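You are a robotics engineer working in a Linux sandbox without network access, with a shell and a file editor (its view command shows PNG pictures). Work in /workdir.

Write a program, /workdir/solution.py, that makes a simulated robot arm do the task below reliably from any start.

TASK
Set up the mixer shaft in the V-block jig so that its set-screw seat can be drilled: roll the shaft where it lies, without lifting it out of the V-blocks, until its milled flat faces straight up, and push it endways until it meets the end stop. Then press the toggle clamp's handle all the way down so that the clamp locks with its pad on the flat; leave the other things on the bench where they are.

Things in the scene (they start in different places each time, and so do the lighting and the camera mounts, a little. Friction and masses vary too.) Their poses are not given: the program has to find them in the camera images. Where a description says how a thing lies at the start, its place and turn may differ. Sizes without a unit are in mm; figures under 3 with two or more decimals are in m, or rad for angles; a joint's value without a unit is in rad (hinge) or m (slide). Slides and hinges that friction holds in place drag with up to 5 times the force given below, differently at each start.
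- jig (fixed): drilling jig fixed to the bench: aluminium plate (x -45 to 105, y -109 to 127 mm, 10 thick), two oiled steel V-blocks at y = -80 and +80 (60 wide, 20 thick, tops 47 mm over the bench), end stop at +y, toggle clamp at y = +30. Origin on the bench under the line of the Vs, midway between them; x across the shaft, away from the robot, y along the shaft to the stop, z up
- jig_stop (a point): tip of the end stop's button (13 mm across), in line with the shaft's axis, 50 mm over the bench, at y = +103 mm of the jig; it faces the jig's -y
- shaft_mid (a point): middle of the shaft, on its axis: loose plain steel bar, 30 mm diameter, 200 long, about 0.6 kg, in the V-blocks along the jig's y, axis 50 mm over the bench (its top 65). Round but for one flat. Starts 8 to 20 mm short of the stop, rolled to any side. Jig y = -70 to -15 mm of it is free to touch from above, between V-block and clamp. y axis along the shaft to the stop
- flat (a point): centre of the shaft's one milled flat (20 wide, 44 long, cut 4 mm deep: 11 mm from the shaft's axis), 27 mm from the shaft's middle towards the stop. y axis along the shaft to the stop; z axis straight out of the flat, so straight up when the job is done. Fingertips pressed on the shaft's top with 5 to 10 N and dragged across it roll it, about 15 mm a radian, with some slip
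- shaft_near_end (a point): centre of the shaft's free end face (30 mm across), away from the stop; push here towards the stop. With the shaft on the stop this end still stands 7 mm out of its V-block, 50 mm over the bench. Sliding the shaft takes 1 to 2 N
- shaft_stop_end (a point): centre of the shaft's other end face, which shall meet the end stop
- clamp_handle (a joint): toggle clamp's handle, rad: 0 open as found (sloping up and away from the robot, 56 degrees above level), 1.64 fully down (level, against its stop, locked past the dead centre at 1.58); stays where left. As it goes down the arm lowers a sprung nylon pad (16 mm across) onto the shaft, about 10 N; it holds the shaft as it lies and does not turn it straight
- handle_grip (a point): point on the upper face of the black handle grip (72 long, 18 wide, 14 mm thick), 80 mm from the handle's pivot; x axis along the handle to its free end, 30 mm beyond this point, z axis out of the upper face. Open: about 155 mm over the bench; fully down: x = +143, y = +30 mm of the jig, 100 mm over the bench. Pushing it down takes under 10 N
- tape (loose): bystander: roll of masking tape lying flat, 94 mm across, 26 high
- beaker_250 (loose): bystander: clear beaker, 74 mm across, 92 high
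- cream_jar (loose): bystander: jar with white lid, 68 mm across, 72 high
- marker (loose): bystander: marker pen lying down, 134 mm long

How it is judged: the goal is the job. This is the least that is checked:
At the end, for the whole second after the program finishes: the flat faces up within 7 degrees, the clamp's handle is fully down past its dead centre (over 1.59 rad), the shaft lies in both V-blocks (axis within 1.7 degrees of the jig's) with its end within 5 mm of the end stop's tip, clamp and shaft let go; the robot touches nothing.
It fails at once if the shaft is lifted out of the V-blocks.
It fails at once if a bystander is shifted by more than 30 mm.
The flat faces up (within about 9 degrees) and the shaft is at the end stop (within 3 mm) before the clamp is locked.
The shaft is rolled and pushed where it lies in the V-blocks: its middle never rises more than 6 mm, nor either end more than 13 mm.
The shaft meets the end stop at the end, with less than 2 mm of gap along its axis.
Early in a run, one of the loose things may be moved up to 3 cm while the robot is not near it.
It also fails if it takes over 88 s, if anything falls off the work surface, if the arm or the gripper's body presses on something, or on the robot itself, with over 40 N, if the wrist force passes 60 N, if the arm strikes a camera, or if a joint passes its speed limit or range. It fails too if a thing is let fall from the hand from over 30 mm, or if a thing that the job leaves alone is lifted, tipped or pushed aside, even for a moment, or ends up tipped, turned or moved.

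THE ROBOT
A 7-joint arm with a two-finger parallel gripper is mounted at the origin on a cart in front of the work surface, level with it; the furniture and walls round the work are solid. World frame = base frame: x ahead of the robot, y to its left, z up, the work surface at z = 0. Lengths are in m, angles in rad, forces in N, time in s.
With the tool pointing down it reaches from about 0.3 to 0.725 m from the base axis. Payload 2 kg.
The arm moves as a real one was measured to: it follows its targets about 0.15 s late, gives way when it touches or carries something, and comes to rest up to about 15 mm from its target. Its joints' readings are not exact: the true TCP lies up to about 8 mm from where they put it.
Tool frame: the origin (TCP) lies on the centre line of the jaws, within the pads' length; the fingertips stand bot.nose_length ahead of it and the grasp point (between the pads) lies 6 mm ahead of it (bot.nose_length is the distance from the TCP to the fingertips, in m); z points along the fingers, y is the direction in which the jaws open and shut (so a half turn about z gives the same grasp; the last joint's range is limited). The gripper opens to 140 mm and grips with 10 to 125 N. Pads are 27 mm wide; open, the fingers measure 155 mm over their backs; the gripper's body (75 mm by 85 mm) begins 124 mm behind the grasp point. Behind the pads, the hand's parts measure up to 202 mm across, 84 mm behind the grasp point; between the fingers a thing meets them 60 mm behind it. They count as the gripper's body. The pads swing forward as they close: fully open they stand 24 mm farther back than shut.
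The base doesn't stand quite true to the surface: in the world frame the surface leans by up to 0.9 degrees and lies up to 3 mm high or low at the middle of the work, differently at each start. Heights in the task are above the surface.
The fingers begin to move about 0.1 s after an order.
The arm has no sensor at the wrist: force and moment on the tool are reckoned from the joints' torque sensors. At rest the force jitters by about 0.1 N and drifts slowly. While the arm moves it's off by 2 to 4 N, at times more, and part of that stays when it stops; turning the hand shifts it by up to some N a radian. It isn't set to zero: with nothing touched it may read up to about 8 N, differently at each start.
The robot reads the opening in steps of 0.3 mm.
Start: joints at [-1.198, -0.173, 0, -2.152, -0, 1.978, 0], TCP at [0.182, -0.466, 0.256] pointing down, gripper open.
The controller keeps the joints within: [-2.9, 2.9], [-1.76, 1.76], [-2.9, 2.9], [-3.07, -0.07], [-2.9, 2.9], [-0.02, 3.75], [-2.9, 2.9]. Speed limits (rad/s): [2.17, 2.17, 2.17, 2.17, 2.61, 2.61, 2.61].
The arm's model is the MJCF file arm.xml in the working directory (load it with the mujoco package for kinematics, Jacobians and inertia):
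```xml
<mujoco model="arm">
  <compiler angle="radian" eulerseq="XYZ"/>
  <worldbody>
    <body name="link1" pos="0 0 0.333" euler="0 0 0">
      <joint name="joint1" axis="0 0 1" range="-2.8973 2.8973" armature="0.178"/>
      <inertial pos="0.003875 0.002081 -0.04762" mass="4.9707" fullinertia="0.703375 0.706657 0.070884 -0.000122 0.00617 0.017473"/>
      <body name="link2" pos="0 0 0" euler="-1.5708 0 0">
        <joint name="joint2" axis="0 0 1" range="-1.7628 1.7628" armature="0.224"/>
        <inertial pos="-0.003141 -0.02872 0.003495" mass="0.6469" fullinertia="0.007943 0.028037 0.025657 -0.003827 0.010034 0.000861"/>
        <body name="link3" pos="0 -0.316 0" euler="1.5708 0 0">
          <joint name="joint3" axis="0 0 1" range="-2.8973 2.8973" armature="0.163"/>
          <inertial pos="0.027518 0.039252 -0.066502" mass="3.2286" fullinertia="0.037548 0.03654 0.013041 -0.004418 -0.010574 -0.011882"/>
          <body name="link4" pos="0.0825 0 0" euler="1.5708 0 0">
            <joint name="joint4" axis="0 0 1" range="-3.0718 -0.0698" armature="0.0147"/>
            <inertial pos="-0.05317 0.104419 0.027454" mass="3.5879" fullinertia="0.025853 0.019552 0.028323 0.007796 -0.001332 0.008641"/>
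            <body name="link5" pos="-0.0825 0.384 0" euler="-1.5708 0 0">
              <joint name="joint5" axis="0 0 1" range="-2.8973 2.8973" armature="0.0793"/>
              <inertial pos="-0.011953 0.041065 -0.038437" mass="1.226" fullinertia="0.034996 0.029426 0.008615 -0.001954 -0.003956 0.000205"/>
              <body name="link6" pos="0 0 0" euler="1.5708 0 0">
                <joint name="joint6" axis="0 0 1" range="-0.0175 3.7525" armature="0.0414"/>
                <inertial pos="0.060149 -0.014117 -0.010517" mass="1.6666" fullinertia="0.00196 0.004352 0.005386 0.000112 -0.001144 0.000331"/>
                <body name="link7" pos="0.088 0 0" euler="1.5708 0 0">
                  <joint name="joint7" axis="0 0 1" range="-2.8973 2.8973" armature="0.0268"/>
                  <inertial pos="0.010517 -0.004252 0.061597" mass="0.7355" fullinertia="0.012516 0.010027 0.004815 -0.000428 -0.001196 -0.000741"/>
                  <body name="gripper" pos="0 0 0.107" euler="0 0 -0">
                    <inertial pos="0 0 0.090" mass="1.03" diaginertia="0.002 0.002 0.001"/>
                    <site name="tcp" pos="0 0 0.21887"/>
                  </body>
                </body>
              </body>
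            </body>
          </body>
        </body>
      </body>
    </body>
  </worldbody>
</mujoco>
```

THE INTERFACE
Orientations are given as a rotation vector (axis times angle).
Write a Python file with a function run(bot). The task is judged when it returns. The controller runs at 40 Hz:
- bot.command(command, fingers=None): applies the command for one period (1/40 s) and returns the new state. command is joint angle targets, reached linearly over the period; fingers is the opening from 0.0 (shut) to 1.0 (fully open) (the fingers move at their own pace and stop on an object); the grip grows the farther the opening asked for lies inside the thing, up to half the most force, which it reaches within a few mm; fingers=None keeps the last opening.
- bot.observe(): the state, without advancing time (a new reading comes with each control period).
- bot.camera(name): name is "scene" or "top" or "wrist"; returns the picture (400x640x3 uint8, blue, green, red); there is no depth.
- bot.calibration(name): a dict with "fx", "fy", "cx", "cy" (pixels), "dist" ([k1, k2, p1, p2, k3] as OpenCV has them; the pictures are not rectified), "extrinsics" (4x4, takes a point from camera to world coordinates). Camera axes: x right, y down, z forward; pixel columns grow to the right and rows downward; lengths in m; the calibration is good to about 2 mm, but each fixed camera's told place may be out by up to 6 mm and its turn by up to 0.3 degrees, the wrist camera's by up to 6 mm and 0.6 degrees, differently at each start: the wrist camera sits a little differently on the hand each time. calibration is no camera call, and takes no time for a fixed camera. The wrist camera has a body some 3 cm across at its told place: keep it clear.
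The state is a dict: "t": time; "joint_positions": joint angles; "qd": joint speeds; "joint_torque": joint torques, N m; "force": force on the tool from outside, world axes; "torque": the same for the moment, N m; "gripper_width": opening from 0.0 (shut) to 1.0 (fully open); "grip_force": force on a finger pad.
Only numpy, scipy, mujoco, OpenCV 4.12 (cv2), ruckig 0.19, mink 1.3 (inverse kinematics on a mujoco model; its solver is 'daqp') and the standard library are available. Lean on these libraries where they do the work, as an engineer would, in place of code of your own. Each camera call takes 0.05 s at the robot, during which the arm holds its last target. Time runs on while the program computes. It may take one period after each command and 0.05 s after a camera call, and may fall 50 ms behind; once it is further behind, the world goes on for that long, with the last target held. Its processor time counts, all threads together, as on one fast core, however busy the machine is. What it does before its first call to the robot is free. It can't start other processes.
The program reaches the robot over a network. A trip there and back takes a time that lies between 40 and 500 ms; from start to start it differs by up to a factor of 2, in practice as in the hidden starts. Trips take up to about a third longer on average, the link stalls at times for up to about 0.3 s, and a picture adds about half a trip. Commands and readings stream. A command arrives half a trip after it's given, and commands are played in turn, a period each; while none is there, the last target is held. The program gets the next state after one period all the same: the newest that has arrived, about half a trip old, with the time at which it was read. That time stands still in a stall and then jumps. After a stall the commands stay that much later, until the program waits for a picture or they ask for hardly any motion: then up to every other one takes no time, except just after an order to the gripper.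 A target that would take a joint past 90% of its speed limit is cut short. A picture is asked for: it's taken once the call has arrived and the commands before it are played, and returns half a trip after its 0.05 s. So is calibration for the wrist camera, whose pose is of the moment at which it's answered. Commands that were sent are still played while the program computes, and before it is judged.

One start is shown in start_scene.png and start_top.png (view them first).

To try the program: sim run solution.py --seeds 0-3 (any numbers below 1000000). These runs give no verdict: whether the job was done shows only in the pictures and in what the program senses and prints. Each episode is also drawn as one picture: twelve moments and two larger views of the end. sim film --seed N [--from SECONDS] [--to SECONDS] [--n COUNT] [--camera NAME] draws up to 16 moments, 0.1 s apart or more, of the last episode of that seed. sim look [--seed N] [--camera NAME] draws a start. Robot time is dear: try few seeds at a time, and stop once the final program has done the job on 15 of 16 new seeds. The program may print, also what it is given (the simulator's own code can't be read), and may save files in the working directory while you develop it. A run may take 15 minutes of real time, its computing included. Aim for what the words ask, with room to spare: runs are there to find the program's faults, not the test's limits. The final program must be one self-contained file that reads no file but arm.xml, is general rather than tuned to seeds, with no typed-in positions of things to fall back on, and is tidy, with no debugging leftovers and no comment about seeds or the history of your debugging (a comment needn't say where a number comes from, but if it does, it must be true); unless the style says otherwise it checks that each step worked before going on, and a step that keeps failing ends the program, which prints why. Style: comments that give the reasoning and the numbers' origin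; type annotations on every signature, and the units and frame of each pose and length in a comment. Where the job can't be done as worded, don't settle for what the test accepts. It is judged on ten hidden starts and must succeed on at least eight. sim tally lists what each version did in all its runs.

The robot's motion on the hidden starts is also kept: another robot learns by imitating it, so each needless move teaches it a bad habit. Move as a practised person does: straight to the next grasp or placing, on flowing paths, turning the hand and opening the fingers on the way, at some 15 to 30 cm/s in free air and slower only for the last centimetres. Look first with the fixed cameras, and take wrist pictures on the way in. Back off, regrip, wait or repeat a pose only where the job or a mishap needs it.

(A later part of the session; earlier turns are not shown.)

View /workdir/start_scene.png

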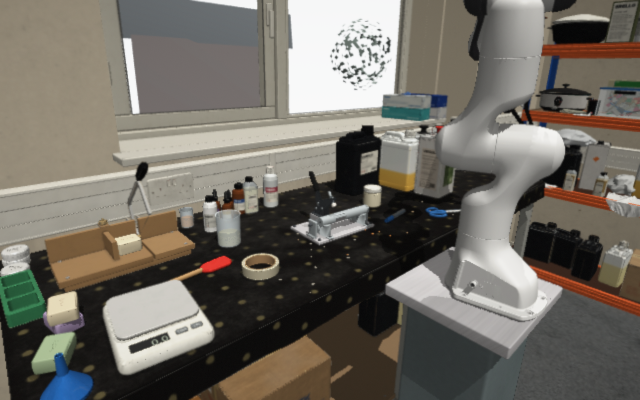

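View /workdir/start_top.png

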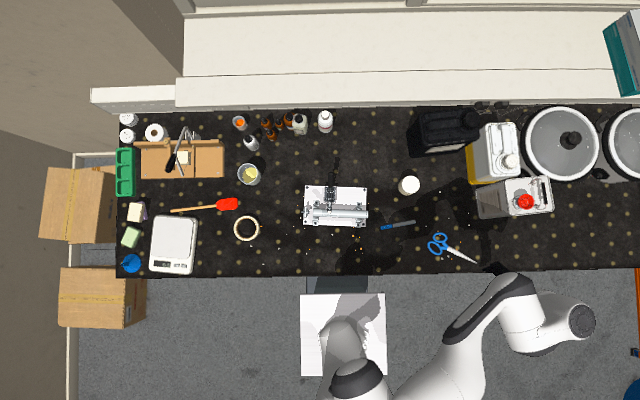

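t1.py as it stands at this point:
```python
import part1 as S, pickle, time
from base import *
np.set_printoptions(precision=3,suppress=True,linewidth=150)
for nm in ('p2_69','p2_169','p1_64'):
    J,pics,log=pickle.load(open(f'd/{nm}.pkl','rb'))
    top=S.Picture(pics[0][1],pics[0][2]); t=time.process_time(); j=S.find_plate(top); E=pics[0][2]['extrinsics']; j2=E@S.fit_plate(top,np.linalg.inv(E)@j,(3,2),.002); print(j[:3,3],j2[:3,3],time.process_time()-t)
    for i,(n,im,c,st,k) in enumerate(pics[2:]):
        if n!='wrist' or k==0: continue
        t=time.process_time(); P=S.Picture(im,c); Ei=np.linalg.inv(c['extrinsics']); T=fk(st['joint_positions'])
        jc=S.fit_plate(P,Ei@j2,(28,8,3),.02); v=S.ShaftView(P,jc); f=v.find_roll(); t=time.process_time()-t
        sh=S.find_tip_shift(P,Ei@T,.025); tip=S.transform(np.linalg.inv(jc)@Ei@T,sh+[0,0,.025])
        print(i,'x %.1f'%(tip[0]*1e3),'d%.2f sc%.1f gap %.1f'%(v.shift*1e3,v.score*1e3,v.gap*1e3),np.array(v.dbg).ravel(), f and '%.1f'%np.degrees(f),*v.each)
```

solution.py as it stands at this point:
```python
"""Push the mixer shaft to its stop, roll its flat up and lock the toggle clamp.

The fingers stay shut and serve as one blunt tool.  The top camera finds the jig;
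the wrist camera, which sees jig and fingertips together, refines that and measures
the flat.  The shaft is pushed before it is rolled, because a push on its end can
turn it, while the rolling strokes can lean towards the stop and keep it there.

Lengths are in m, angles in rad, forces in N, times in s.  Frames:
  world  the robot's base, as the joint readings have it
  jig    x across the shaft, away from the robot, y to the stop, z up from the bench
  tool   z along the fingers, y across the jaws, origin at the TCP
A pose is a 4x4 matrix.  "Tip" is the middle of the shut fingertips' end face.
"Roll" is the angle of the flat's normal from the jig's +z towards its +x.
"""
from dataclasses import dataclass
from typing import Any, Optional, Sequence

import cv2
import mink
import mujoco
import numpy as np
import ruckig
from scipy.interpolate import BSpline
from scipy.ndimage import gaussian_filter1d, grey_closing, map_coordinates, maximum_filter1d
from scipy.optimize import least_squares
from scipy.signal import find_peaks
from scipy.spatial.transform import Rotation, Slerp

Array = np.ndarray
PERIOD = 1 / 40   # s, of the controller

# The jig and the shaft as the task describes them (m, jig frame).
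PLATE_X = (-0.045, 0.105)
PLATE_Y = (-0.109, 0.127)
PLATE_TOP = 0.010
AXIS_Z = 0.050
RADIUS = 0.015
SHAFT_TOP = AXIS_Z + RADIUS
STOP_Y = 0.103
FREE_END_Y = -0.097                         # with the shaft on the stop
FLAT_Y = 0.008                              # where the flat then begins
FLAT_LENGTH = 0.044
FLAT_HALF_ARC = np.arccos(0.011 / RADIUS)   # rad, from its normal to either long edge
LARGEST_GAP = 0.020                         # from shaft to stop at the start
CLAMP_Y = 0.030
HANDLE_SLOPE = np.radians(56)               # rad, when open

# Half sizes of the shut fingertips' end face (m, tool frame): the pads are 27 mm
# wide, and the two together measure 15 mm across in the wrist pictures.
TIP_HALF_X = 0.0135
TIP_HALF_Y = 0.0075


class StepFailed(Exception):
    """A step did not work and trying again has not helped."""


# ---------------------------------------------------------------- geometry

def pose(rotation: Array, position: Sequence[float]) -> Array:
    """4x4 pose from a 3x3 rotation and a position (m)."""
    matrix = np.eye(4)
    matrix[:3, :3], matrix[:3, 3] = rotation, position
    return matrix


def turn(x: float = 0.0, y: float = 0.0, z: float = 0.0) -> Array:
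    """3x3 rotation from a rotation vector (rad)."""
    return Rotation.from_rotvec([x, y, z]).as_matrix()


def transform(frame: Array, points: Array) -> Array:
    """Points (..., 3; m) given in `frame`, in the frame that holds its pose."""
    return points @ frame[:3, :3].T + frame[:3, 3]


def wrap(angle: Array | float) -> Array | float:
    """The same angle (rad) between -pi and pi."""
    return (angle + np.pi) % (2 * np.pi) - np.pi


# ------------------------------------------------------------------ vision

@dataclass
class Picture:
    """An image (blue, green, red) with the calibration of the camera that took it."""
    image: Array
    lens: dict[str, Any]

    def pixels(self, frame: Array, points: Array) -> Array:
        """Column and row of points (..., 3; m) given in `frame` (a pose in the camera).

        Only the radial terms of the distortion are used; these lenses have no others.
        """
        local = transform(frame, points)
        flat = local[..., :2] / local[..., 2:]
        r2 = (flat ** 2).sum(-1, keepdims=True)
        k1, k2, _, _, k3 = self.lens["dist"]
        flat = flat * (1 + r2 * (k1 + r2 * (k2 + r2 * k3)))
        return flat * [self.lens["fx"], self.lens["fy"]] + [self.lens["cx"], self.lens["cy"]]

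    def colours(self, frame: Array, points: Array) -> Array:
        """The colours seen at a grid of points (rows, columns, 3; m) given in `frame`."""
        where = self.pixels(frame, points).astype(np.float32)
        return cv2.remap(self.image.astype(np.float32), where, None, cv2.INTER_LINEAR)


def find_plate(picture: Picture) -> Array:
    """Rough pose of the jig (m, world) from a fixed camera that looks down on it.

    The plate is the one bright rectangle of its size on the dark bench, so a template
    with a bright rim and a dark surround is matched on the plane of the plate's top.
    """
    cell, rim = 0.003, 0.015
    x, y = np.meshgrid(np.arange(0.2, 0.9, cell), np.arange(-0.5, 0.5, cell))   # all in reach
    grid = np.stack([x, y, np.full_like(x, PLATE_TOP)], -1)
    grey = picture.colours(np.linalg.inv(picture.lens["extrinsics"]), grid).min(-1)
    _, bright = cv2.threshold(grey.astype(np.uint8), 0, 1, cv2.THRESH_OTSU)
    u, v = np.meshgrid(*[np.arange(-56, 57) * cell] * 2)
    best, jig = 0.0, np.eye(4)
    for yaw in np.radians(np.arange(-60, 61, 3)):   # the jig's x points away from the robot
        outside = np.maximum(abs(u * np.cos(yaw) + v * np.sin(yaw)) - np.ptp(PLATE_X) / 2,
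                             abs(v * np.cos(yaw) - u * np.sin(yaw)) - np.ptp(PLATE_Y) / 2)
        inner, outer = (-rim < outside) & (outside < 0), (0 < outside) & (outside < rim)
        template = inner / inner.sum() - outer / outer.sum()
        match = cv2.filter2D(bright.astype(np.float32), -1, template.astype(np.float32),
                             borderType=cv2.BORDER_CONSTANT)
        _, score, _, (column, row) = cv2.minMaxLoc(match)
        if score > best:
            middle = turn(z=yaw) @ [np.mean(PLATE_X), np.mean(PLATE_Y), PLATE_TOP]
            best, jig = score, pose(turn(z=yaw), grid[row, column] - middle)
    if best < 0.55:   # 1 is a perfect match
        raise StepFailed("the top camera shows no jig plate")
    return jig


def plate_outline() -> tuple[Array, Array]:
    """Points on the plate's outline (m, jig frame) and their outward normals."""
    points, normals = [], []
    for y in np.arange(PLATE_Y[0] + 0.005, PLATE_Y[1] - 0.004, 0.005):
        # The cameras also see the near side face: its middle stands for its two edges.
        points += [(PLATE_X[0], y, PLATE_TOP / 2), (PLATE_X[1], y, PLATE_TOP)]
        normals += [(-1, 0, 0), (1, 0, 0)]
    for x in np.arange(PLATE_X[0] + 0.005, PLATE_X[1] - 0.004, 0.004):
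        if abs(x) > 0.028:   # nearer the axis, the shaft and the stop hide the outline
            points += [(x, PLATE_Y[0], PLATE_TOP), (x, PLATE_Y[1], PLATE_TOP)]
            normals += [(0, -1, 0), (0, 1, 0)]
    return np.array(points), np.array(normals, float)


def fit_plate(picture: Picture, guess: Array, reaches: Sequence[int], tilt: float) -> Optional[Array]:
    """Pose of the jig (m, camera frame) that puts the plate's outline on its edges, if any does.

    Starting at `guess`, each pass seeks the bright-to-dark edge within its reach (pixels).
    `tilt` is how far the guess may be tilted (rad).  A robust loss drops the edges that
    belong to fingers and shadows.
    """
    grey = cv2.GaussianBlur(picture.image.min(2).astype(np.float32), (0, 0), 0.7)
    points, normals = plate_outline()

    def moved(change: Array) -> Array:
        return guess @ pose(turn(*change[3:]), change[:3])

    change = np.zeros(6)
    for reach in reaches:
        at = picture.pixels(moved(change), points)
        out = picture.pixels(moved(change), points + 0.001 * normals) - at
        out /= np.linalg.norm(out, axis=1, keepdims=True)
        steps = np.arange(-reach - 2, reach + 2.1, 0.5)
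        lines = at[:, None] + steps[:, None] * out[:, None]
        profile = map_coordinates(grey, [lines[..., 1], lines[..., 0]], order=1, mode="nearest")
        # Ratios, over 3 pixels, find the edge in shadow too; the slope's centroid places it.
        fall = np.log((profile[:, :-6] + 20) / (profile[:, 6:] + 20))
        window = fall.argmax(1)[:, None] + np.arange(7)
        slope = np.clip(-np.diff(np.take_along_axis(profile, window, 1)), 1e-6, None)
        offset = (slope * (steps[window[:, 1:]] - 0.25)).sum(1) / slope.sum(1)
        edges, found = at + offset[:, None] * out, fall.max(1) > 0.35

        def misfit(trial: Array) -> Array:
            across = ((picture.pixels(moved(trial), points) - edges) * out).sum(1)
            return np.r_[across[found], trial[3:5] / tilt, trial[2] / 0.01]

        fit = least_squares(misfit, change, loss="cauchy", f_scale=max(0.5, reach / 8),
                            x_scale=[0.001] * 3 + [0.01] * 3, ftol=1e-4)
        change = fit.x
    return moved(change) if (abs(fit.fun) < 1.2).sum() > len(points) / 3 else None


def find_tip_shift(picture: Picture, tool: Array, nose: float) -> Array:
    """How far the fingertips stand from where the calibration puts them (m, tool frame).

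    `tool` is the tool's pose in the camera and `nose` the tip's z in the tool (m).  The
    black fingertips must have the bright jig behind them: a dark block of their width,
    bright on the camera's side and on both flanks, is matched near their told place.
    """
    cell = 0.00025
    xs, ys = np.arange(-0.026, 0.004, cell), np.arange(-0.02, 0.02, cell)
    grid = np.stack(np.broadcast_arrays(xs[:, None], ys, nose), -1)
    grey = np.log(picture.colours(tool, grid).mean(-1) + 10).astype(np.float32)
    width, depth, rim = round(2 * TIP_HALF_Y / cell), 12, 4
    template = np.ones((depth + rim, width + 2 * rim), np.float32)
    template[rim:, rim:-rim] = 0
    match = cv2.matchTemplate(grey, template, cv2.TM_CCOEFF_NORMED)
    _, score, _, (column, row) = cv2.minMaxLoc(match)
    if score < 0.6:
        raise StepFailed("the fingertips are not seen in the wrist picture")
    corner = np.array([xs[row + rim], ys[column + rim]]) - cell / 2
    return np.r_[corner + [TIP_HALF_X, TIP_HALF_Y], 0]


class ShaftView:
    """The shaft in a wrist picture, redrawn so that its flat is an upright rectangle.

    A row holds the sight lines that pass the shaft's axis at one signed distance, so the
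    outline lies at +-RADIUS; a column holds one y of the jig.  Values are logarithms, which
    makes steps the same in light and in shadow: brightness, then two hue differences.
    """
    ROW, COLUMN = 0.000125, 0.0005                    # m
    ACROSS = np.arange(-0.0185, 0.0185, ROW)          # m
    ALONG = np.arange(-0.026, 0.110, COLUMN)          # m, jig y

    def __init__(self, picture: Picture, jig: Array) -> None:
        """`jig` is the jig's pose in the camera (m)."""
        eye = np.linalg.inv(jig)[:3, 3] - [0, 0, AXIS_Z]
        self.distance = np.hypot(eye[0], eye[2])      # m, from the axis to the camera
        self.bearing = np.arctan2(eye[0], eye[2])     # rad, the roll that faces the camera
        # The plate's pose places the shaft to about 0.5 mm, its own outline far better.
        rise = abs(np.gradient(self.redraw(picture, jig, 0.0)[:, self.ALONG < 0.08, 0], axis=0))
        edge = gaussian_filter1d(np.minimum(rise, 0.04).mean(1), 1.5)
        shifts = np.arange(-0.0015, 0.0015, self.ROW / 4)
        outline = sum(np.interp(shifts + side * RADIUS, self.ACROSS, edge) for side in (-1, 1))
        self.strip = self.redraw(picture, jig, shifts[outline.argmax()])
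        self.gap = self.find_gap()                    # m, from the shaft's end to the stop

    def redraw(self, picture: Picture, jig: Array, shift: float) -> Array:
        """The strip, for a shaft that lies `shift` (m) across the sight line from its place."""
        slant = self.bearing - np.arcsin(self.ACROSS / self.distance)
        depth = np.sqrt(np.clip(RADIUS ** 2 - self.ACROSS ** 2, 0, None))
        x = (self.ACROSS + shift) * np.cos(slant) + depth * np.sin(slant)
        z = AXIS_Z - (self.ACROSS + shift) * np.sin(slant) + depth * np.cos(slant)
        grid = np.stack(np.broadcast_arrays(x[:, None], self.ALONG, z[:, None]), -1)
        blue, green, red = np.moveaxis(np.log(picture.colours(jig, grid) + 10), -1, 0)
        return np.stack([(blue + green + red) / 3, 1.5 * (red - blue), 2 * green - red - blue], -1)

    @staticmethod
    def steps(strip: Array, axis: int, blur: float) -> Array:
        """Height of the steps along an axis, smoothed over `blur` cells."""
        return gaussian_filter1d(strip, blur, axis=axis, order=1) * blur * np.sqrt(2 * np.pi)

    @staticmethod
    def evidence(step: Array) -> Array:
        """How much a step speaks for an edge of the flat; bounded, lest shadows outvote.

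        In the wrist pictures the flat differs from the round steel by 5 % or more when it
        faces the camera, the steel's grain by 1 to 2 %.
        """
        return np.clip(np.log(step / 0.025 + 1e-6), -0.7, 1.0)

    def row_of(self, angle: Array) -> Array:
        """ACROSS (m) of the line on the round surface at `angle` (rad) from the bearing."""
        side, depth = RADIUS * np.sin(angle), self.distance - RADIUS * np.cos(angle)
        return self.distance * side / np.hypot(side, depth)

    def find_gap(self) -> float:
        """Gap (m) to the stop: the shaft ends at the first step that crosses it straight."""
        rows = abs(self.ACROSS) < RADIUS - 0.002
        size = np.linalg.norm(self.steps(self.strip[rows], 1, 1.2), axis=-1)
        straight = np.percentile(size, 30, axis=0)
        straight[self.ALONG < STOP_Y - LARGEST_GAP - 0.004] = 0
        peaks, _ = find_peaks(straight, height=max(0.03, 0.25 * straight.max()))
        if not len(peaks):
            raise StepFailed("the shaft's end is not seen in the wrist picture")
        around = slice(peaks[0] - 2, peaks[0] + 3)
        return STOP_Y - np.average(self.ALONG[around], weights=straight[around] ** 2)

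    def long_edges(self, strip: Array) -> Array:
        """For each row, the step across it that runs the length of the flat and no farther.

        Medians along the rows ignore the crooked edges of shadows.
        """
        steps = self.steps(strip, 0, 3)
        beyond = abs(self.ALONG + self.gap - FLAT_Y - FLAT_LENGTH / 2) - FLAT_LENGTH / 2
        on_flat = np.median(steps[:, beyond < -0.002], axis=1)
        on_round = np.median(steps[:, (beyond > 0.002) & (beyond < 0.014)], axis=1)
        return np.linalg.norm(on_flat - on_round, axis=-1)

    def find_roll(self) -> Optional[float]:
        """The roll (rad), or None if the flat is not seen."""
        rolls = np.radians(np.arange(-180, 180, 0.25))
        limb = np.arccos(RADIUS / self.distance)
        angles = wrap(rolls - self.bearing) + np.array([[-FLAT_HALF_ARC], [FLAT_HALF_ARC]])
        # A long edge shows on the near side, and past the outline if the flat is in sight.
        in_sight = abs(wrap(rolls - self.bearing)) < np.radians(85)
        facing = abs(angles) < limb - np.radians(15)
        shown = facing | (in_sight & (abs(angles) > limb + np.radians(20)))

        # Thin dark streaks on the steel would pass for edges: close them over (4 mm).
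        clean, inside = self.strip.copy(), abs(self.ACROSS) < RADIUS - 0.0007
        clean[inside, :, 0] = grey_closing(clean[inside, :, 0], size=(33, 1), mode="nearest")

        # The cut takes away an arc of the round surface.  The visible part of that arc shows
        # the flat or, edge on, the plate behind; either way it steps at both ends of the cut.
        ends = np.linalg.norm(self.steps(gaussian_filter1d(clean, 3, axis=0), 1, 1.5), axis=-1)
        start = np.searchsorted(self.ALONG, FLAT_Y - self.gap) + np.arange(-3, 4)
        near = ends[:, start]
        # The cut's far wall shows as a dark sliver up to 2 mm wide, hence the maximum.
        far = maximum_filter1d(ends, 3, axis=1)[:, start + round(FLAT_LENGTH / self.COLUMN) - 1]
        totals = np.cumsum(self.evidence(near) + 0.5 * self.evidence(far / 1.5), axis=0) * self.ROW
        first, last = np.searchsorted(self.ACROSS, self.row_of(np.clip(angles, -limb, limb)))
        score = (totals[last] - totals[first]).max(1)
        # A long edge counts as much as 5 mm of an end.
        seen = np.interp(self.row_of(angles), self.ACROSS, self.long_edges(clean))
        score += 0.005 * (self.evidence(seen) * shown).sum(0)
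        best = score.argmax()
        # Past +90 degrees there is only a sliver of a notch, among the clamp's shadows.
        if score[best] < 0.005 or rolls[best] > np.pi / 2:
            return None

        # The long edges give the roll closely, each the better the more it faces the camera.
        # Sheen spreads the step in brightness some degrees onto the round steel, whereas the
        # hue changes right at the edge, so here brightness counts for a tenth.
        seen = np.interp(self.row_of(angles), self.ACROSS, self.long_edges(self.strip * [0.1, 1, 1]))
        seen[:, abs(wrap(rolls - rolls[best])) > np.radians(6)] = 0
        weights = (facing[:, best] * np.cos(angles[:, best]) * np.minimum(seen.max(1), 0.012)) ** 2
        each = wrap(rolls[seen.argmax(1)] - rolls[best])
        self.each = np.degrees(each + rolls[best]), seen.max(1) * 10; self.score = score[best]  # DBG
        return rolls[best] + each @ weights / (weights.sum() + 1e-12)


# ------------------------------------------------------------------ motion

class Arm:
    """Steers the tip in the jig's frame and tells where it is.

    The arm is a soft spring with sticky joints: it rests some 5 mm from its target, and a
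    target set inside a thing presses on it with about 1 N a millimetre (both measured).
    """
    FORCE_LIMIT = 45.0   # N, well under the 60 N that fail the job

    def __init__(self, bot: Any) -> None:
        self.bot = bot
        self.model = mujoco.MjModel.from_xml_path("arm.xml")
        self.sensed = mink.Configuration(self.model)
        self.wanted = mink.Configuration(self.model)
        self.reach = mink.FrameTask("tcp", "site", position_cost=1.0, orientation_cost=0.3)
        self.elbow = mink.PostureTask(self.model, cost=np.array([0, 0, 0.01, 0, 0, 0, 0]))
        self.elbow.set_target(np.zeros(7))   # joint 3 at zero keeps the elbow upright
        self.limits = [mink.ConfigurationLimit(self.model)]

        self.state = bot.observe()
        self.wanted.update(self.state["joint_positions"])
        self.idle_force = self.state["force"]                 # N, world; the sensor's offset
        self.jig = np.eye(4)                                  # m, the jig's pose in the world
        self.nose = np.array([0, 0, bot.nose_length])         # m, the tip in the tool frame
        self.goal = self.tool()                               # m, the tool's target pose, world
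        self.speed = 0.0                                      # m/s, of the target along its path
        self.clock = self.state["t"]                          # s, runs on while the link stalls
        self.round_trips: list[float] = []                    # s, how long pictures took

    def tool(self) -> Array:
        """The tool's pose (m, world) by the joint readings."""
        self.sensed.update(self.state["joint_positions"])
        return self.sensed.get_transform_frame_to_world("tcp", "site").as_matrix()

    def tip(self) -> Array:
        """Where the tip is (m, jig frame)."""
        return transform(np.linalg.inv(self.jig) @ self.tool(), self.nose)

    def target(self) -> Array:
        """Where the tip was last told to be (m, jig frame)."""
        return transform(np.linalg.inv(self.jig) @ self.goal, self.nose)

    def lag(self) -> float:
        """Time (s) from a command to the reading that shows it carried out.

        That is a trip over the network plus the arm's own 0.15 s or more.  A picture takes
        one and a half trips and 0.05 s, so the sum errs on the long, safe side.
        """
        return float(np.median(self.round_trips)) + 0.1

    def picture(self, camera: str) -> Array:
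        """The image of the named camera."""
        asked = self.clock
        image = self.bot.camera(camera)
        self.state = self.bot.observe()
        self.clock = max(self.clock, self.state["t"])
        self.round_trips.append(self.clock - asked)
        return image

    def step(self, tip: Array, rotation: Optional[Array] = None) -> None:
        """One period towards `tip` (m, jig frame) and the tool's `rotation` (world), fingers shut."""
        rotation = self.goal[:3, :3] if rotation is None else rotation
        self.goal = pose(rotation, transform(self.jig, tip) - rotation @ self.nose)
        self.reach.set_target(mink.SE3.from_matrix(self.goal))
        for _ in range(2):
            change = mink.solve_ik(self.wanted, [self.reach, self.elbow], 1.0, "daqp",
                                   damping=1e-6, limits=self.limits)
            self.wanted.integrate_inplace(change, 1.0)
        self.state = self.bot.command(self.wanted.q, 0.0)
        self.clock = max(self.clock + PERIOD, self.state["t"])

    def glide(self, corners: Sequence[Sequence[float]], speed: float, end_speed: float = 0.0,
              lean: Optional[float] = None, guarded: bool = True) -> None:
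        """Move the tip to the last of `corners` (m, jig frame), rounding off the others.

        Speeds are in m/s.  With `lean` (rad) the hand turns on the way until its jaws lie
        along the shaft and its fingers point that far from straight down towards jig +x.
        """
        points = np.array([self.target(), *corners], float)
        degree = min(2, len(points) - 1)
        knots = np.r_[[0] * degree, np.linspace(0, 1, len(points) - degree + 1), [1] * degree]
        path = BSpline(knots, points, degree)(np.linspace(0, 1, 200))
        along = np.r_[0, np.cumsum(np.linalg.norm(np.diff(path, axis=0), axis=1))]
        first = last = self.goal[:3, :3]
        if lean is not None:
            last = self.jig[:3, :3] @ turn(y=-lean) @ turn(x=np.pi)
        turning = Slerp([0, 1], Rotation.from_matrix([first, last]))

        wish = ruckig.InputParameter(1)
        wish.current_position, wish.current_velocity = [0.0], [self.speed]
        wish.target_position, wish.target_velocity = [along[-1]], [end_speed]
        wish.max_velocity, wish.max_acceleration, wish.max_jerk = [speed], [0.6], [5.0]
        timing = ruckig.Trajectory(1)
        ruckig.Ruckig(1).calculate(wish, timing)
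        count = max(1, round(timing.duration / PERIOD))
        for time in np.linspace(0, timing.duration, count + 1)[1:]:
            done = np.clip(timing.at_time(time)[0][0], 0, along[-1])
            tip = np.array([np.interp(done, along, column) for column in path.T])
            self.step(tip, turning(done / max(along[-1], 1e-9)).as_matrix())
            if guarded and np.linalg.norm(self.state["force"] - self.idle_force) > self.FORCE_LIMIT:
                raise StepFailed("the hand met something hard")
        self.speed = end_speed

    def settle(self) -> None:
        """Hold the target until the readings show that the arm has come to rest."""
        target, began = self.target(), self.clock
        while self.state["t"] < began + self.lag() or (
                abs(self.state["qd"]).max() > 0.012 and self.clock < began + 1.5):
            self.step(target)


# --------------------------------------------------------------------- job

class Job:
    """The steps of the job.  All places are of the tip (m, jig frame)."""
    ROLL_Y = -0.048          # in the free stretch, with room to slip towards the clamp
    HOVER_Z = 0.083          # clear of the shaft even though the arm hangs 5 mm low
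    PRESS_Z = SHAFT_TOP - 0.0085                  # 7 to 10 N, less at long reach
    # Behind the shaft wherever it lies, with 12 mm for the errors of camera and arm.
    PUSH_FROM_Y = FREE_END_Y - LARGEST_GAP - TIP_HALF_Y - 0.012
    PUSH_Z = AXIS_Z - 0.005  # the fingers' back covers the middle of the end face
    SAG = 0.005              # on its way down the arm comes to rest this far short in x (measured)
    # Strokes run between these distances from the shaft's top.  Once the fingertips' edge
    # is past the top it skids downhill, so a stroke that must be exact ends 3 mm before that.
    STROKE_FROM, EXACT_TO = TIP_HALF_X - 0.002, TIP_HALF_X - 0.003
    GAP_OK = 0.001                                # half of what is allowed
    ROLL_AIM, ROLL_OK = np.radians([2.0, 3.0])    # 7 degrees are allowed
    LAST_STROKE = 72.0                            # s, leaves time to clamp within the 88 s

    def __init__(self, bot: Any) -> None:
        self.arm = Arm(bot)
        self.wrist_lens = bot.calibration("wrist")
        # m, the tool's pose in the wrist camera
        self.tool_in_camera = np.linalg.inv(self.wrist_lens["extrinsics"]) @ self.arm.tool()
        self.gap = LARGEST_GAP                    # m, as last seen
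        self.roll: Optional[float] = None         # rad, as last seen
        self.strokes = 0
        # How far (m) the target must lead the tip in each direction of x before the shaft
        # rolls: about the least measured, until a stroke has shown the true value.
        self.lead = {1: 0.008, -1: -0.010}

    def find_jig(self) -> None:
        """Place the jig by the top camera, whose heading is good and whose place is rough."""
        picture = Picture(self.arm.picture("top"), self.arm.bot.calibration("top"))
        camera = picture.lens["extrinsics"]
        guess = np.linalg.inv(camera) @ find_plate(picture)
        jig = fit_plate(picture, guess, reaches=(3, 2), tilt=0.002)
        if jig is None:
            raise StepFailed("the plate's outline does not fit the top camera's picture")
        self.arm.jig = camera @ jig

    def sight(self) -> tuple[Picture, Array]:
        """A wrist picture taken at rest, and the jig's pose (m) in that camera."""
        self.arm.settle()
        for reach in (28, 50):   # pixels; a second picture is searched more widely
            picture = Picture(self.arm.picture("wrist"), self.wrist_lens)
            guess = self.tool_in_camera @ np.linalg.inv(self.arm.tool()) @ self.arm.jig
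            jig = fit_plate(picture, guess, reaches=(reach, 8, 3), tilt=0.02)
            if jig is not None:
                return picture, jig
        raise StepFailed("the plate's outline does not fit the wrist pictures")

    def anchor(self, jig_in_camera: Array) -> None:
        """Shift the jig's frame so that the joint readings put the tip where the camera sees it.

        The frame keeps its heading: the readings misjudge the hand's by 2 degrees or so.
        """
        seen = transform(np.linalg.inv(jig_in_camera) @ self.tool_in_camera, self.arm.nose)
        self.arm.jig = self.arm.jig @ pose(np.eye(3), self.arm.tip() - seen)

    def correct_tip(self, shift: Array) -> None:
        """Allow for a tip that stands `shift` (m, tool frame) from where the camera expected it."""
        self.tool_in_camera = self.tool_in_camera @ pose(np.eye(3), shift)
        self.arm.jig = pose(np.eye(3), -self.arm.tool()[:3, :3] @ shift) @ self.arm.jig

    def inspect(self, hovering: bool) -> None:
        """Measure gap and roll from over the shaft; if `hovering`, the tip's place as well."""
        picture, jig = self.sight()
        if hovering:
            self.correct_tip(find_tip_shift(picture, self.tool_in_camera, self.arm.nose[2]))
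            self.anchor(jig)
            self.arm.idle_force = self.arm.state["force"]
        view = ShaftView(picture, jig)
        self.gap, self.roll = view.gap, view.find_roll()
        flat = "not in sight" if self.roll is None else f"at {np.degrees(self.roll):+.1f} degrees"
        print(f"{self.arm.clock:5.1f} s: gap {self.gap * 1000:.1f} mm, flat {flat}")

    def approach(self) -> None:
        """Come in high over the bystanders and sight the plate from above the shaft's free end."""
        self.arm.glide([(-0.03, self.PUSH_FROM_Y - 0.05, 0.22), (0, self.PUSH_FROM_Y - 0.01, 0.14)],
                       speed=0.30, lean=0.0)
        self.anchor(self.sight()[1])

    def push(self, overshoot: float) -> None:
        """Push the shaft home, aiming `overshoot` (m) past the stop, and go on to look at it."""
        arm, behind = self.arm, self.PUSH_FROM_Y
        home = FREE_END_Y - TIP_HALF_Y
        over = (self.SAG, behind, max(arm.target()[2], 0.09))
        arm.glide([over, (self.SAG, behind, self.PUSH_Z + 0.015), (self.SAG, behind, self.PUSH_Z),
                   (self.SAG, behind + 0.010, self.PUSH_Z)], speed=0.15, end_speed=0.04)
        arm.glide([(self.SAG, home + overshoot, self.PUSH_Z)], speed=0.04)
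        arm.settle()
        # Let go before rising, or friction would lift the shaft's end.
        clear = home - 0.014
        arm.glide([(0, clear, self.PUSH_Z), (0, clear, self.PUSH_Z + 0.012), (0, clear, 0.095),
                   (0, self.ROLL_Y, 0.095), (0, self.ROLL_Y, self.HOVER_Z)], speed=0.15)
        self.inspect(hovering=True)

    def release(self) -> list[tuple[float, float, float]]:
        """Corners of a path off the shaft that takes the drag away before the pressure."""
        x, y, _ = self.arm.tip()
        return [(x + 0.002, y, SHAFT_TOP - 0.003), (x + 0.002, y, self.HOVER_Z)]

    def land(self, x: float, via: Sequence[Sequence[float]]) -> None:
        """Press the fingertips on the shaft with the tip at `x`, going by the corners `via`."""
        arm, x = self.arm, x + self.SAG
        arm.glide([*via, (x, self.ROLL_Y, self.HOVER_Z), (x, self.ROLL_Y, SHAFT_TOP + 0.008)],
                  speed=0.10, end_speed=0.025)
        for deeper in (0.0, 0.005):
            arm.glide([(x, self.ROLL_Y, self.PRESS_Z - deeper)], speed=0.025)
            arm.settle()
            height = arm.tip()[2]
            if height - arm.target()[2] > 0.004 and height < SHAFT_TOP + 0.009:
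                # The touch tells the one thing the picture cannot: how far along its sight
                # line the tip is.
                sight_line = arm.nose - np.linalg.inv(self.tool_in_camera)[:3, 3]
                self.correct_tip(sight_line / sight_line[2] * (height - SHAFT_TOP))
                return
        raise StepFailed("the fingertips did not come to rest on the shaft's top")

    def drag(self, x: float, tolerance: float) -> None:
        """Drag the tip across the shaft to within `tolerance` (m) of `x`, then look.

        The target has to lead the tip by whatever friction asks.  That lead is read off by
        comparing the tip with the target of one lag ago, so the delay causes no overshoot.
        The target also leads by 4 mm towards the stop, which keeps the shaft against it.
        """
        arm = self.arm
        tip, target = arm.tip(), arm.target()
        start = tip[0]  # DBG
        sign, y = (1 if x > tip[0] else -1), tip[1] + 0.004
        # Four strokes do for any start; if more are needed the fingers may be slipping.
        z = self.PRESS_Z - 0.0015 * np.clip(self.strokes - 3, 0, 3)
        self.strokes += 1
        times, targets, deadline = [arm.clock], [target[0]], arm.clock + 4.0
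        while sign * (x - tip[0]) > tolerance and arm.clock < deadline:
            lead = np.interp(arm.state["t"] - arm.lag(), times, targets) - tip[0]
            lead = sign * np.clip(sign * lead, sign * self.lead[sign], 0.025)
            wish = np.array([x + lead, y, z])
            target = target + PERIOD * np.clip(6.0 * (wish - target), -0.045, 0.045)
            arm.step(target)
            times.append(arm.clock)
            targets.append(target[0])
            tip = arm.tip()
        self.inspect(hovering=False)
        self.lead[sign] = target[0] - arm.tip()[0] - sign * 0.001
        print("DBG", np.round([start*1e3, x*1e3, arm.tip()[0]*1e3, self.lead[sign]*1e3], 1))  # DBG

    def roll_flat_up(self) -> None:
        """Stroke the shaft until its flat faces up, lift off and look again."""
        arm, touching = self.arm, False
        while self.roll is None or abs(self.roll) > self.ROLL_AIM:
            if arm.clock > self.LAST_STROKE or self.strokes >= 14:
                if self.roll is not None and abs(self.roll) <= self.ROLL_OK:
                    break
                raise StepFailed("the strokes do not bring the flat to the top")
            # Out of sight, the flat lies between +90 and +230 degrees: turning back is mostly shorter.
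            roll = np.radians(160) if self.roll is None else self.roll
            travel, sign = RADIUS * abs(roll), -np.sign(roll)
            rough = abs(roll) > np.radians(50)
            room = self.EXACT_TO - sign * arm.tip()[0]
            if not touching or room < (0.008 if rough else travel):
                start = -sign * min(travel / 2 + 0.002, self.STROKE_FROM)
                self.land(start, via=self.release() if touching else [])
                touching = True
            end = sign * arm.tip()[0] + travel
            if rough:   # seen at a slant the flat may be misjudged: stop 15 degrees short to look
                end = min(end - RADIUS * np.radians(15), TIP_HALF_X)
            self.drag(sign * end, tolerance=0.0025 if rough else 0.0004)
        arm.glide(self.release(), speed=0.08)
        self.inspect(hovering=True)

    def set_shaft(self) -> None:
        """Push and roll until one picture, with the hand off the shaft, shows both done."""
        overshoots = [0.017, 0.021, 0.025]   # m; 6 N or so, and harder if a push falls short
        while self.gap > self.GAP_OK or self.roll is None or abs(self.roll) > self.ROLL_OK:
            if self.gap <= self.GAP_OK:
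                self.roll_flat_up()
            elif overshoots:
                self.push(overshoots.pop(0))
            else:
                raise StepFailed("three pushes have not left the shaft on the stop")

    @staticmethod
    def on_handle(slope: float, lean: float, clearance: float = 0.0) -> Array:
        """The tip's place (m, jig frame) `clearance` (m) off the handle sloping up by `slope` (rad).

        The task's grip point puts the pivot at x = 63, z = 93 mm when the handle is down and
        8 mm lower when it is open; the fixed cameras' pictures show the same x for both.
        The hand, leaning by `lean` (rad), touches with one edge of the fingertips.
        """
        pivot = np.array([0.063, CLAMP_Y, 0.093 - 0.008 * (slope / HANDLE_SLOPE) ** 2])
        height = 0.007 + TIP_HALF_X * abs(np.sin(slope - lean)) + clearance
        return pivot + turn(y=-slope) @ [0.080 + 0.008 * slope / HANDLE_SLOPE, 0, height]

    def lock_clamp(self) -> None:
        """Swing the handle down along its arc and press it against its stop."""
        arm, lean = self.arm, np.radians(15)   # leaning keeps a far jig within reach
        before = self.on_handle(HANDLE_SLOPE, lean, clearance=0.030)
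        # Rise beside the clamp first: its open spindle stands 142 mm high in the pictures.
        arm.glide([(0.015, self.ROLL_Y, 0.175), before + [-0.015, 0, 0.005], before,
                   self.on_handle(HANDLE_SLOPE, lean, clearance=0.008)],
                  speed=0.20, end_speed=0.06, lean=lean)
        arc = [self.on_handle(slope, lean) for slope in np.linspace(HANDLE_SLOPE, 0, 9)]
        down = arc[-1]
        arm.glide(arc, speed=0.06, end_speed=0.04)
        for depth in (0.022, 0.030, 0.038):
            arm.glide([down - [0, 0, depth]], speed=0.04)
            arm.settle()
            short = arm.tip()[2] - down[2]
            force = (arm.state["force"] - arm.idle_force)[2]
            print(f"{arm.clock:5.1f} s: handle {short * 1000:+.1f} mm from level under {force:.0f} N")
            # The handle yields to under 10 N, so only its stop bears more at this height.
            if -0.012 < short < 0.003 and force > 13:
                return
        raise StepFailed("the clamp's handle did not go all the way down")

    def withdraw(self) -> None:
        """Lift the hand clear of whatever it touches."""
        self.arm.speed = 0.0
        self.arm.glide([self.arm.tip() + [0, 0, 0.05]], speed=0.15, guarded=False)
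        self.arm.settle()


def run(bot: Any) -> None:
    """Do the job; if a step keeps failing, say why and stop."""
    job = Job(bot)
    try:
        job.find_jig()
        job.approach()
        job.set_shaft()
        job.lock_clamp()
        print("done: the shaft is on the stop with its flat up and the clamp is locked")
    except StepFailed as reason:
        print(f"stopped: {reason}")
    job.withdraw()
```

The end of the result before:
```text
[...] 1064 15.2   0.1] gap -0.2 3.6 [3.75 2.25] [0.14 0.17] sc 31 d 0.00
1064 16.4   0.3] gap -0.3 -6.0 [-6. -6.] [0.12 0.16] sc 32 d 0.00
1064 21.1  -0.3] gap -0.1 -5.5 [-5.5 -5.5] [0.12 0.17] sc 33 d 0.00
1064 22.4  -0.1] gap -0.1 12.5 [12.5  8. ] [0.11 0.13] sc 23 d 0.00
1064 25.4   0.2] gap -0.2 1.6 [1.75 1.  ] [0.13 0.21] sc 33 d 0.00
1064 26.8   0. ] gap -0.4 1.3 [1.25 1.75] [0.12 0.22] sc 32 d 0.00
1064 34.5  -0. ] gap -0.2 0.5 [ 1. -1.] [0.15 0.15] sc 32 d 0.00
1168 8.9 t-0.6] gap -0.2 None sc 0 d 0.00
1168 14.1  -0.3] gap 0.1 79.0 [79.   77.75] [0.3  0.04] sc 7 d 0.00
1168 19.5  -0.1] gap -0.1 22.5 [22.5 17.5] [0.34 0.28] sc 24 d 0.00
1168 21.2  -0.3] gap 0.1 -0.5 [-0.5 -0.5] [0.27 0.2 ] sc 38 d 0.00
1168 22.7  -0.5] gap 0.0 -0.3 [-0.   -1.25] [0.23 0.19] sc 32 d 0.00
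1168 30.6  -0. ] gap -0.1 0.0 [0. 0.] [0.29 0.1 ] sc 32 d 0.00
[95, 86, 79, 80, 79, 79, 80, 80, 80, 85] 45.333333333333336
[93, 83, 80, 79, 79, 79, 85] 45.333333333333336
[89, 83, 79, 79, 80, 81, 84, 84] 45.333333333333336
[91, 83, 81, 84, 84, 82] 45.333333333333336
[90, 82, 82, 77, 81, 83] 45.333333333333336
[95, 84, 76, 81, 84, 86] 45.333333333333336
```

```bash
cd /workdir; python - <<'E'
def rep(a,b):
    global s
    assert s.count(a)==1,a
    s=s.replace(a,b)
s=open('part1.py').read()
rep('''        peaks, _ = find_peaks(straight, height=max(0.03, 0.25 * straight.max()))
        if not len(peaks):
            raise StepFailed("the shaft's end is not seen in the wrist picture")
        around = slice(peaks[0] - 2, peaks[0] + 3)
''','''        peaks, _ = find_peaks(straight, height=max(0.03, 0.2 * straight.max()))
        if not len(peaks):
            raise StepFailed("the shaft's end is not seen in the wrist picture")
        # A strong step right at the stop is the end, and anything before it a shadow.
        at_stop = peaks[(abs(self.ALONG[peaks] - STOP_Y) < 0.0008) & (straight[peaks] > 0.09)]
        end = at_stop[0] if len(at_stop) else peaks[0]
        around = slice(end - 2, end + 3)
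''')
rep('''    if score < 0.6:
        raise StepFailed("the fingertips are not seen in the wrist picture")
''','''    if score < 0.6:   # not seen clearly: the calibration is then the better guess
        return np.zeros(3)
''')
open('part1.py','w').write(s)
s=open('part2.py').read()
rep("np.radians([2.0, 3.0])","np.radians([2.5, 3.5])")
rep('''        for depth in (0.022''','''        doubt = 0.003 if self.strokes else 0.008   # m, of the height: touching the shaft tells it
        for depth in (0.022''')
rep("short < 0.003 and","short < doubt and")
open('part2.py','w').write(s)
E
cat part1.py part2.py > solution.py; cat solution.py devtail.py > dev.py; python - <<'E'
import pickle,numpy as np, solution as S
for nm in ('p2_69','p2_169'):
    J,pics,log=pickle.load(open(f'd/{nm}.pkl','rb')); g=[]
    for n,im,c,st,k in pics[3:]:
        P=S.Picture(im,c); g.append(S.ShaftView(P,S.fit_plate(P,np.linalg.inv(c['extrinsics'])@J,(8,3),.02)).gap*1e3)
    print(np.round(g,1))
E
sim run dev.py --seeds 11,27,30,25; ls -t d | head -4
```

```text
[ 9.   8.8  8.6  7.7  7.   6.9  7.1  6.7  5.7  4.7  4.6  4.5  4.   2.6
  1.5  1.5  1.4  0.8 -0.1 -0.2 -0.  -0.  -0.1 -0.1 -0.1 -0.1 -0.  -0.1
 -0.1 -0.2]
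[14.6 14.6 14.4 14.5 14.7 14.7 15.  15.1 14.9 15.  15.2 15.2 15.3 15.5
 15.3 15.5 15.7 15.6 15.6 15.5 15.8 16.  15.9 15.9 15.9 16.2 16.2 16.1
 16.3 16.2]
seed 11: ran (61.97 s, 0.42 s of it while the program computed)
  peaks (forces smoothed over 0.04 s; joint_speed as a share of its limit): {'wrist_N': 17.73, 'joint_speed': 0.29}
  printed:
      9.2 s: gap -0.3 mm, flat not in sight
     14.1 s: gap 0.0 mm, flat at -16.6 degrees
    DBG [ 10.4 -13.5 -17.2  -9.2]
     18.1 s: gap -0.1 mm, flat at +21.8 degrees
    DBG [-17.2 -12.9  -7.2   8.4]
     23.9 s: gap -0.2 mm, flat at +5.2 degrees
    DBG [  4.6  -1.   -0.7 -13.3]
     25.7 s: gap -0.2 mm, flat at -5.5 degrees
    DBG [ -0.7  -2.1  -2.2 -13. ]
     27.7 s: gap -0.1 mm, flat at +6.8 degrees
    DBG [-2.2 -0.7  0.9  5.5]
     32.8 s: gap -0.2 mm, flat at +6.0 degrees
    DBG [  0.9  -0.8  -0.2 -15.5]
     35.5 s: gap -0.2 mm, flat at +3.1 degrees
    DBG [ -0.2  -1.8  -1.5 -17.3]
     37.1 s: gap -0.1 mm, flat at -4.9 degrees
    DBG [ -1.5  -2.3  -2.3 -17.2]
     39.0 s: gap -0.2 mm, flat at -5.5 degrees
    DBG [-2.3 -1.  -1.2  4.3]
     42.1 s: gap -0.1 mm, flat at +2.7 degrees
    DBG [-1.2  0.3  0.1  6.3]
     43.8 s: gap -0.2 mm, flat at +3.1 degrees
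    DBG [  0.1  -0.6  -1.  -13.9]
     48.8 s: gap -0.3 mm, flat at -4.2 degrees
    DBG [ -1.   -1.8  -1.7 -17.3]
     50.6 s: gap -0.2 mm, flat at +1.9 degrees
    DBG [-1.7 -0.6 -0.6  4.3]
     52.3 s: gap -0.2 mm, flat at -1.8 degrees
     56.4 s: handle -1.7 mm from level under 20 N
    done: the shaft is on the stop with its flat up and the clamp is locked
    end 57.8333 lag 0.5666999999999999 jig [ 0.559 -0.031  0.002] -16.0
    AFTER gap -0.1 roll 2.8
seed 27: ran (69.1 s, 0.4 s of it while the program computed)
  peaks (forces smoothed over 0.04 s; joint_speed as a share of its limit): {'wrist_N': 18.09, 'joint_speed': 0.31}
  printed:
      9.3 s: gap -0.3 mm, flat at -40.6 degrees
     13.3 s: gap 0.2 mm, flat at -3.4 degrees
    DBG [-7.7  3.   3.4  9.8]
     15.6 s: gap 0.4 mm, flat at -46.8 degrees
    DBG [ 3.4  4.3  4.4 10.3]
     20.1 s: gap 0.9 mm, flat at -0.3 degrees
    DBG [-7.9  4.3  4.8  9.8]
     21.7 s: gap 0.7 mm, flat not in sight
     26.3 s: gap 0.1 mm, flat not in sight
    DBG [  9.4 -13.5 -15.3 -10.7]
     31.5 s: gap 0.2 mm, flat at -6.8 degrees
    DBG [ 13.6 -13.5 -15.6 -11.9]
     36.5 s: gap 0.1 mm, flat at -8.2 degrees
    DBG [-15.6 -13.8 -14.6  12.9]
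     39.0 s: gap 0.1 mm, flat at +11.9 degrees
    DBG [-14.6 -12.5  -7.9  10.6]
     45.3 s: gap 0.1 mm, flat at +11.5 degrees
    DBG [  2.8  -0.4  -0.2 -16.8]
     47.1 s: gap 0.1 mm, flat at +0.4 degrees
    DBG [ -0.2  -3.2  -2.8 -16.8]
     48.9 s: gap -0.3 mm, flat at -7.8 degrees
     53.0 s: gap -0.0 mm, flat at +10.2 degrees
    DBG [-3.9 -1.8 -1.7 10.5]
     56.2 s: gap 0.1 mm, flat at +3.5 degrees
    DBG [ -1.7  -4.3  -4.1 -16.8]
     57.8 s: gap 0.0 mm, flat at -0.4 degrees
    DBG [ -4.1  -5.   -5.  -16.7]
     59.5 s: gap -0.1 mm, flat at -0.4 degrees
     63.6 s: handle -0.8 mm from level under 20 N
    done: the shaft is on the stop with its flat up and the clamp is locked
    end 65.03330000000024 lag 0.5332999999999973 jig [ 0.607 -0.083  0.006] -6.0
    AFTER gap -0.1 roll -0.3
seed 30: ran (44.3 s, 0.42 s of it while the program computed)
  peaks (forces smoothed over 0.04 s; joint_speed as a share of its limit): {'wrist_N': 19.8, 'joint_speed': 0.3}
  printed:
      8.9 s: gap -0.2 mm, flat at +83.2 degrees
     13.6 s: gap -0.2 mm, flat at +8.1 degrees
    DBG [ 10.   -7.8  -7.3 -12.2]
     15.5 s: gap -0.2 mm, flat at +13.4 degrees
    DBG [ -7.3  -9.4  -9.1 -12.3]
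     20.2 s: gap -0.3 mm, flat at +4.1 degrees
    DBG [  1.5  -2.   -2.  -11.8]
     22.0 s: gap -0.2 mm, flat at +4.3 degrees
    DBG [ -2.   -3.1  -2.8 -12.2]
     24.5 s: gap -0.3 mm, flat at -2.5 degrees
    DBG [ -2.8  -3.9  -3.7 -13.6]
     26.2 s: gap 0.1 mm, flat at +7.2 degrees
    DBG [-3.7 -3.  -0.6  2.9]
     31.1 s: gap -0.1 mm, flat at +3.2 degrees
    DBG [ -0.6  -2.5  -2.4 -16. ]
     32.7 s: gap -0.2 mm, flat at -0.1 degrees
    DBG [ -2.4  -3.2  -3.2 -15.9]
     34.5 s: gap -0.2 mm, flat at -1.9 degrees
     38.6 s: handle -2.4 mm from level under 22 N
    done: the shaft is on the stop with its flat up and the clamp is locked
    end 40.2083 lag 0.5416000000000004 jig [ 0.435 -0.03   0.002] 3.0
    AFTER gap -0.0 roll -0.9
seed 25: ran (52.26 s, 0.59 s of it while the program computed)
  peaks (forces smoothed over 0.04 s; joint_speed as a share of its limit): {'wrist_N': 16.68, 'joint_speed': 0.3}
  printed:
      8.3 s: gap 0.1 mm, flat at -84.2 degrees
     11.6 s: gap 0.0 mm, flat at -47.7 degrees
    DBG [-12.2   5.9   5.3   9. ]
     15.7 s: gap -0.1 mm, flat at +2.5 degrees
    DBG [-8.4  4.1  4.   9.7]
     17.0 s: gap -0.0 mm, flat at +0.4 degrees
    DBG [ 4.   3.4  3.3 -6.8]
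     18.5 s: gap 0.0 mm, flat at +14.2 degrees
     23.4 s: gap 0.0 mm, flat at -10.5 degrees
    DBG [  3.9   0.2   0.4 -13.1]
     25.0 s: gap 0.1 mm, flat at +6.0 degrees
    DBG [0.4 3.2 5.8 5.7]
     29.7 s: gap 0.0 mm, flat at +6.5 degrees
    DBG [  5.8   4.3   4.7 -15.1]
     32.0 s: gap 0.0 mm, flat at -0.0 degrees
    DBG [  4.7   3.    3.2 -17.2]
     33.5 s: gap -0.0 mm, flat at +8.4 degrees
     37.7 s: gap 0.1 mm, flat at -5.0 degrees
    DBG [  3.2   1.    0.9 -17.2]
     39.2 s: gap 0.1 mm, flat at -4.6 degrees
    DBG [0.9 2.2 2.  3.8]
     41.8 s: gap 0.0 mm, flat at -1.0 degrees
    DBG [2.  3.2 2.9 6.3]
     43.2 s: gap 0.1 mm, flat at -1.0 degrees
     47.2 s: handle -3.9 mm from level under 16 N
    done: the shaft is on the stop with its flat up and the clamp is locked
    end 48.425 lag 0.41664999999997165 jig [0.528 0.021 0.004] -4.0
    AFTER gap -0.1 roll -0.6
seed 11 drawn, picture: /workdir/pics/film_16_11.png
seed 25 drawn, picture: /workdir/pics/film_16_25.png
seed 27 drawn, picture: /workdir/pics/film_16_27.png
seed 30 drawn, picture: /workdir/pics/film_16_30.png
4 run
r_917.pkl
r_970.pkl
r_1020.pkl
r_968.pkl
```

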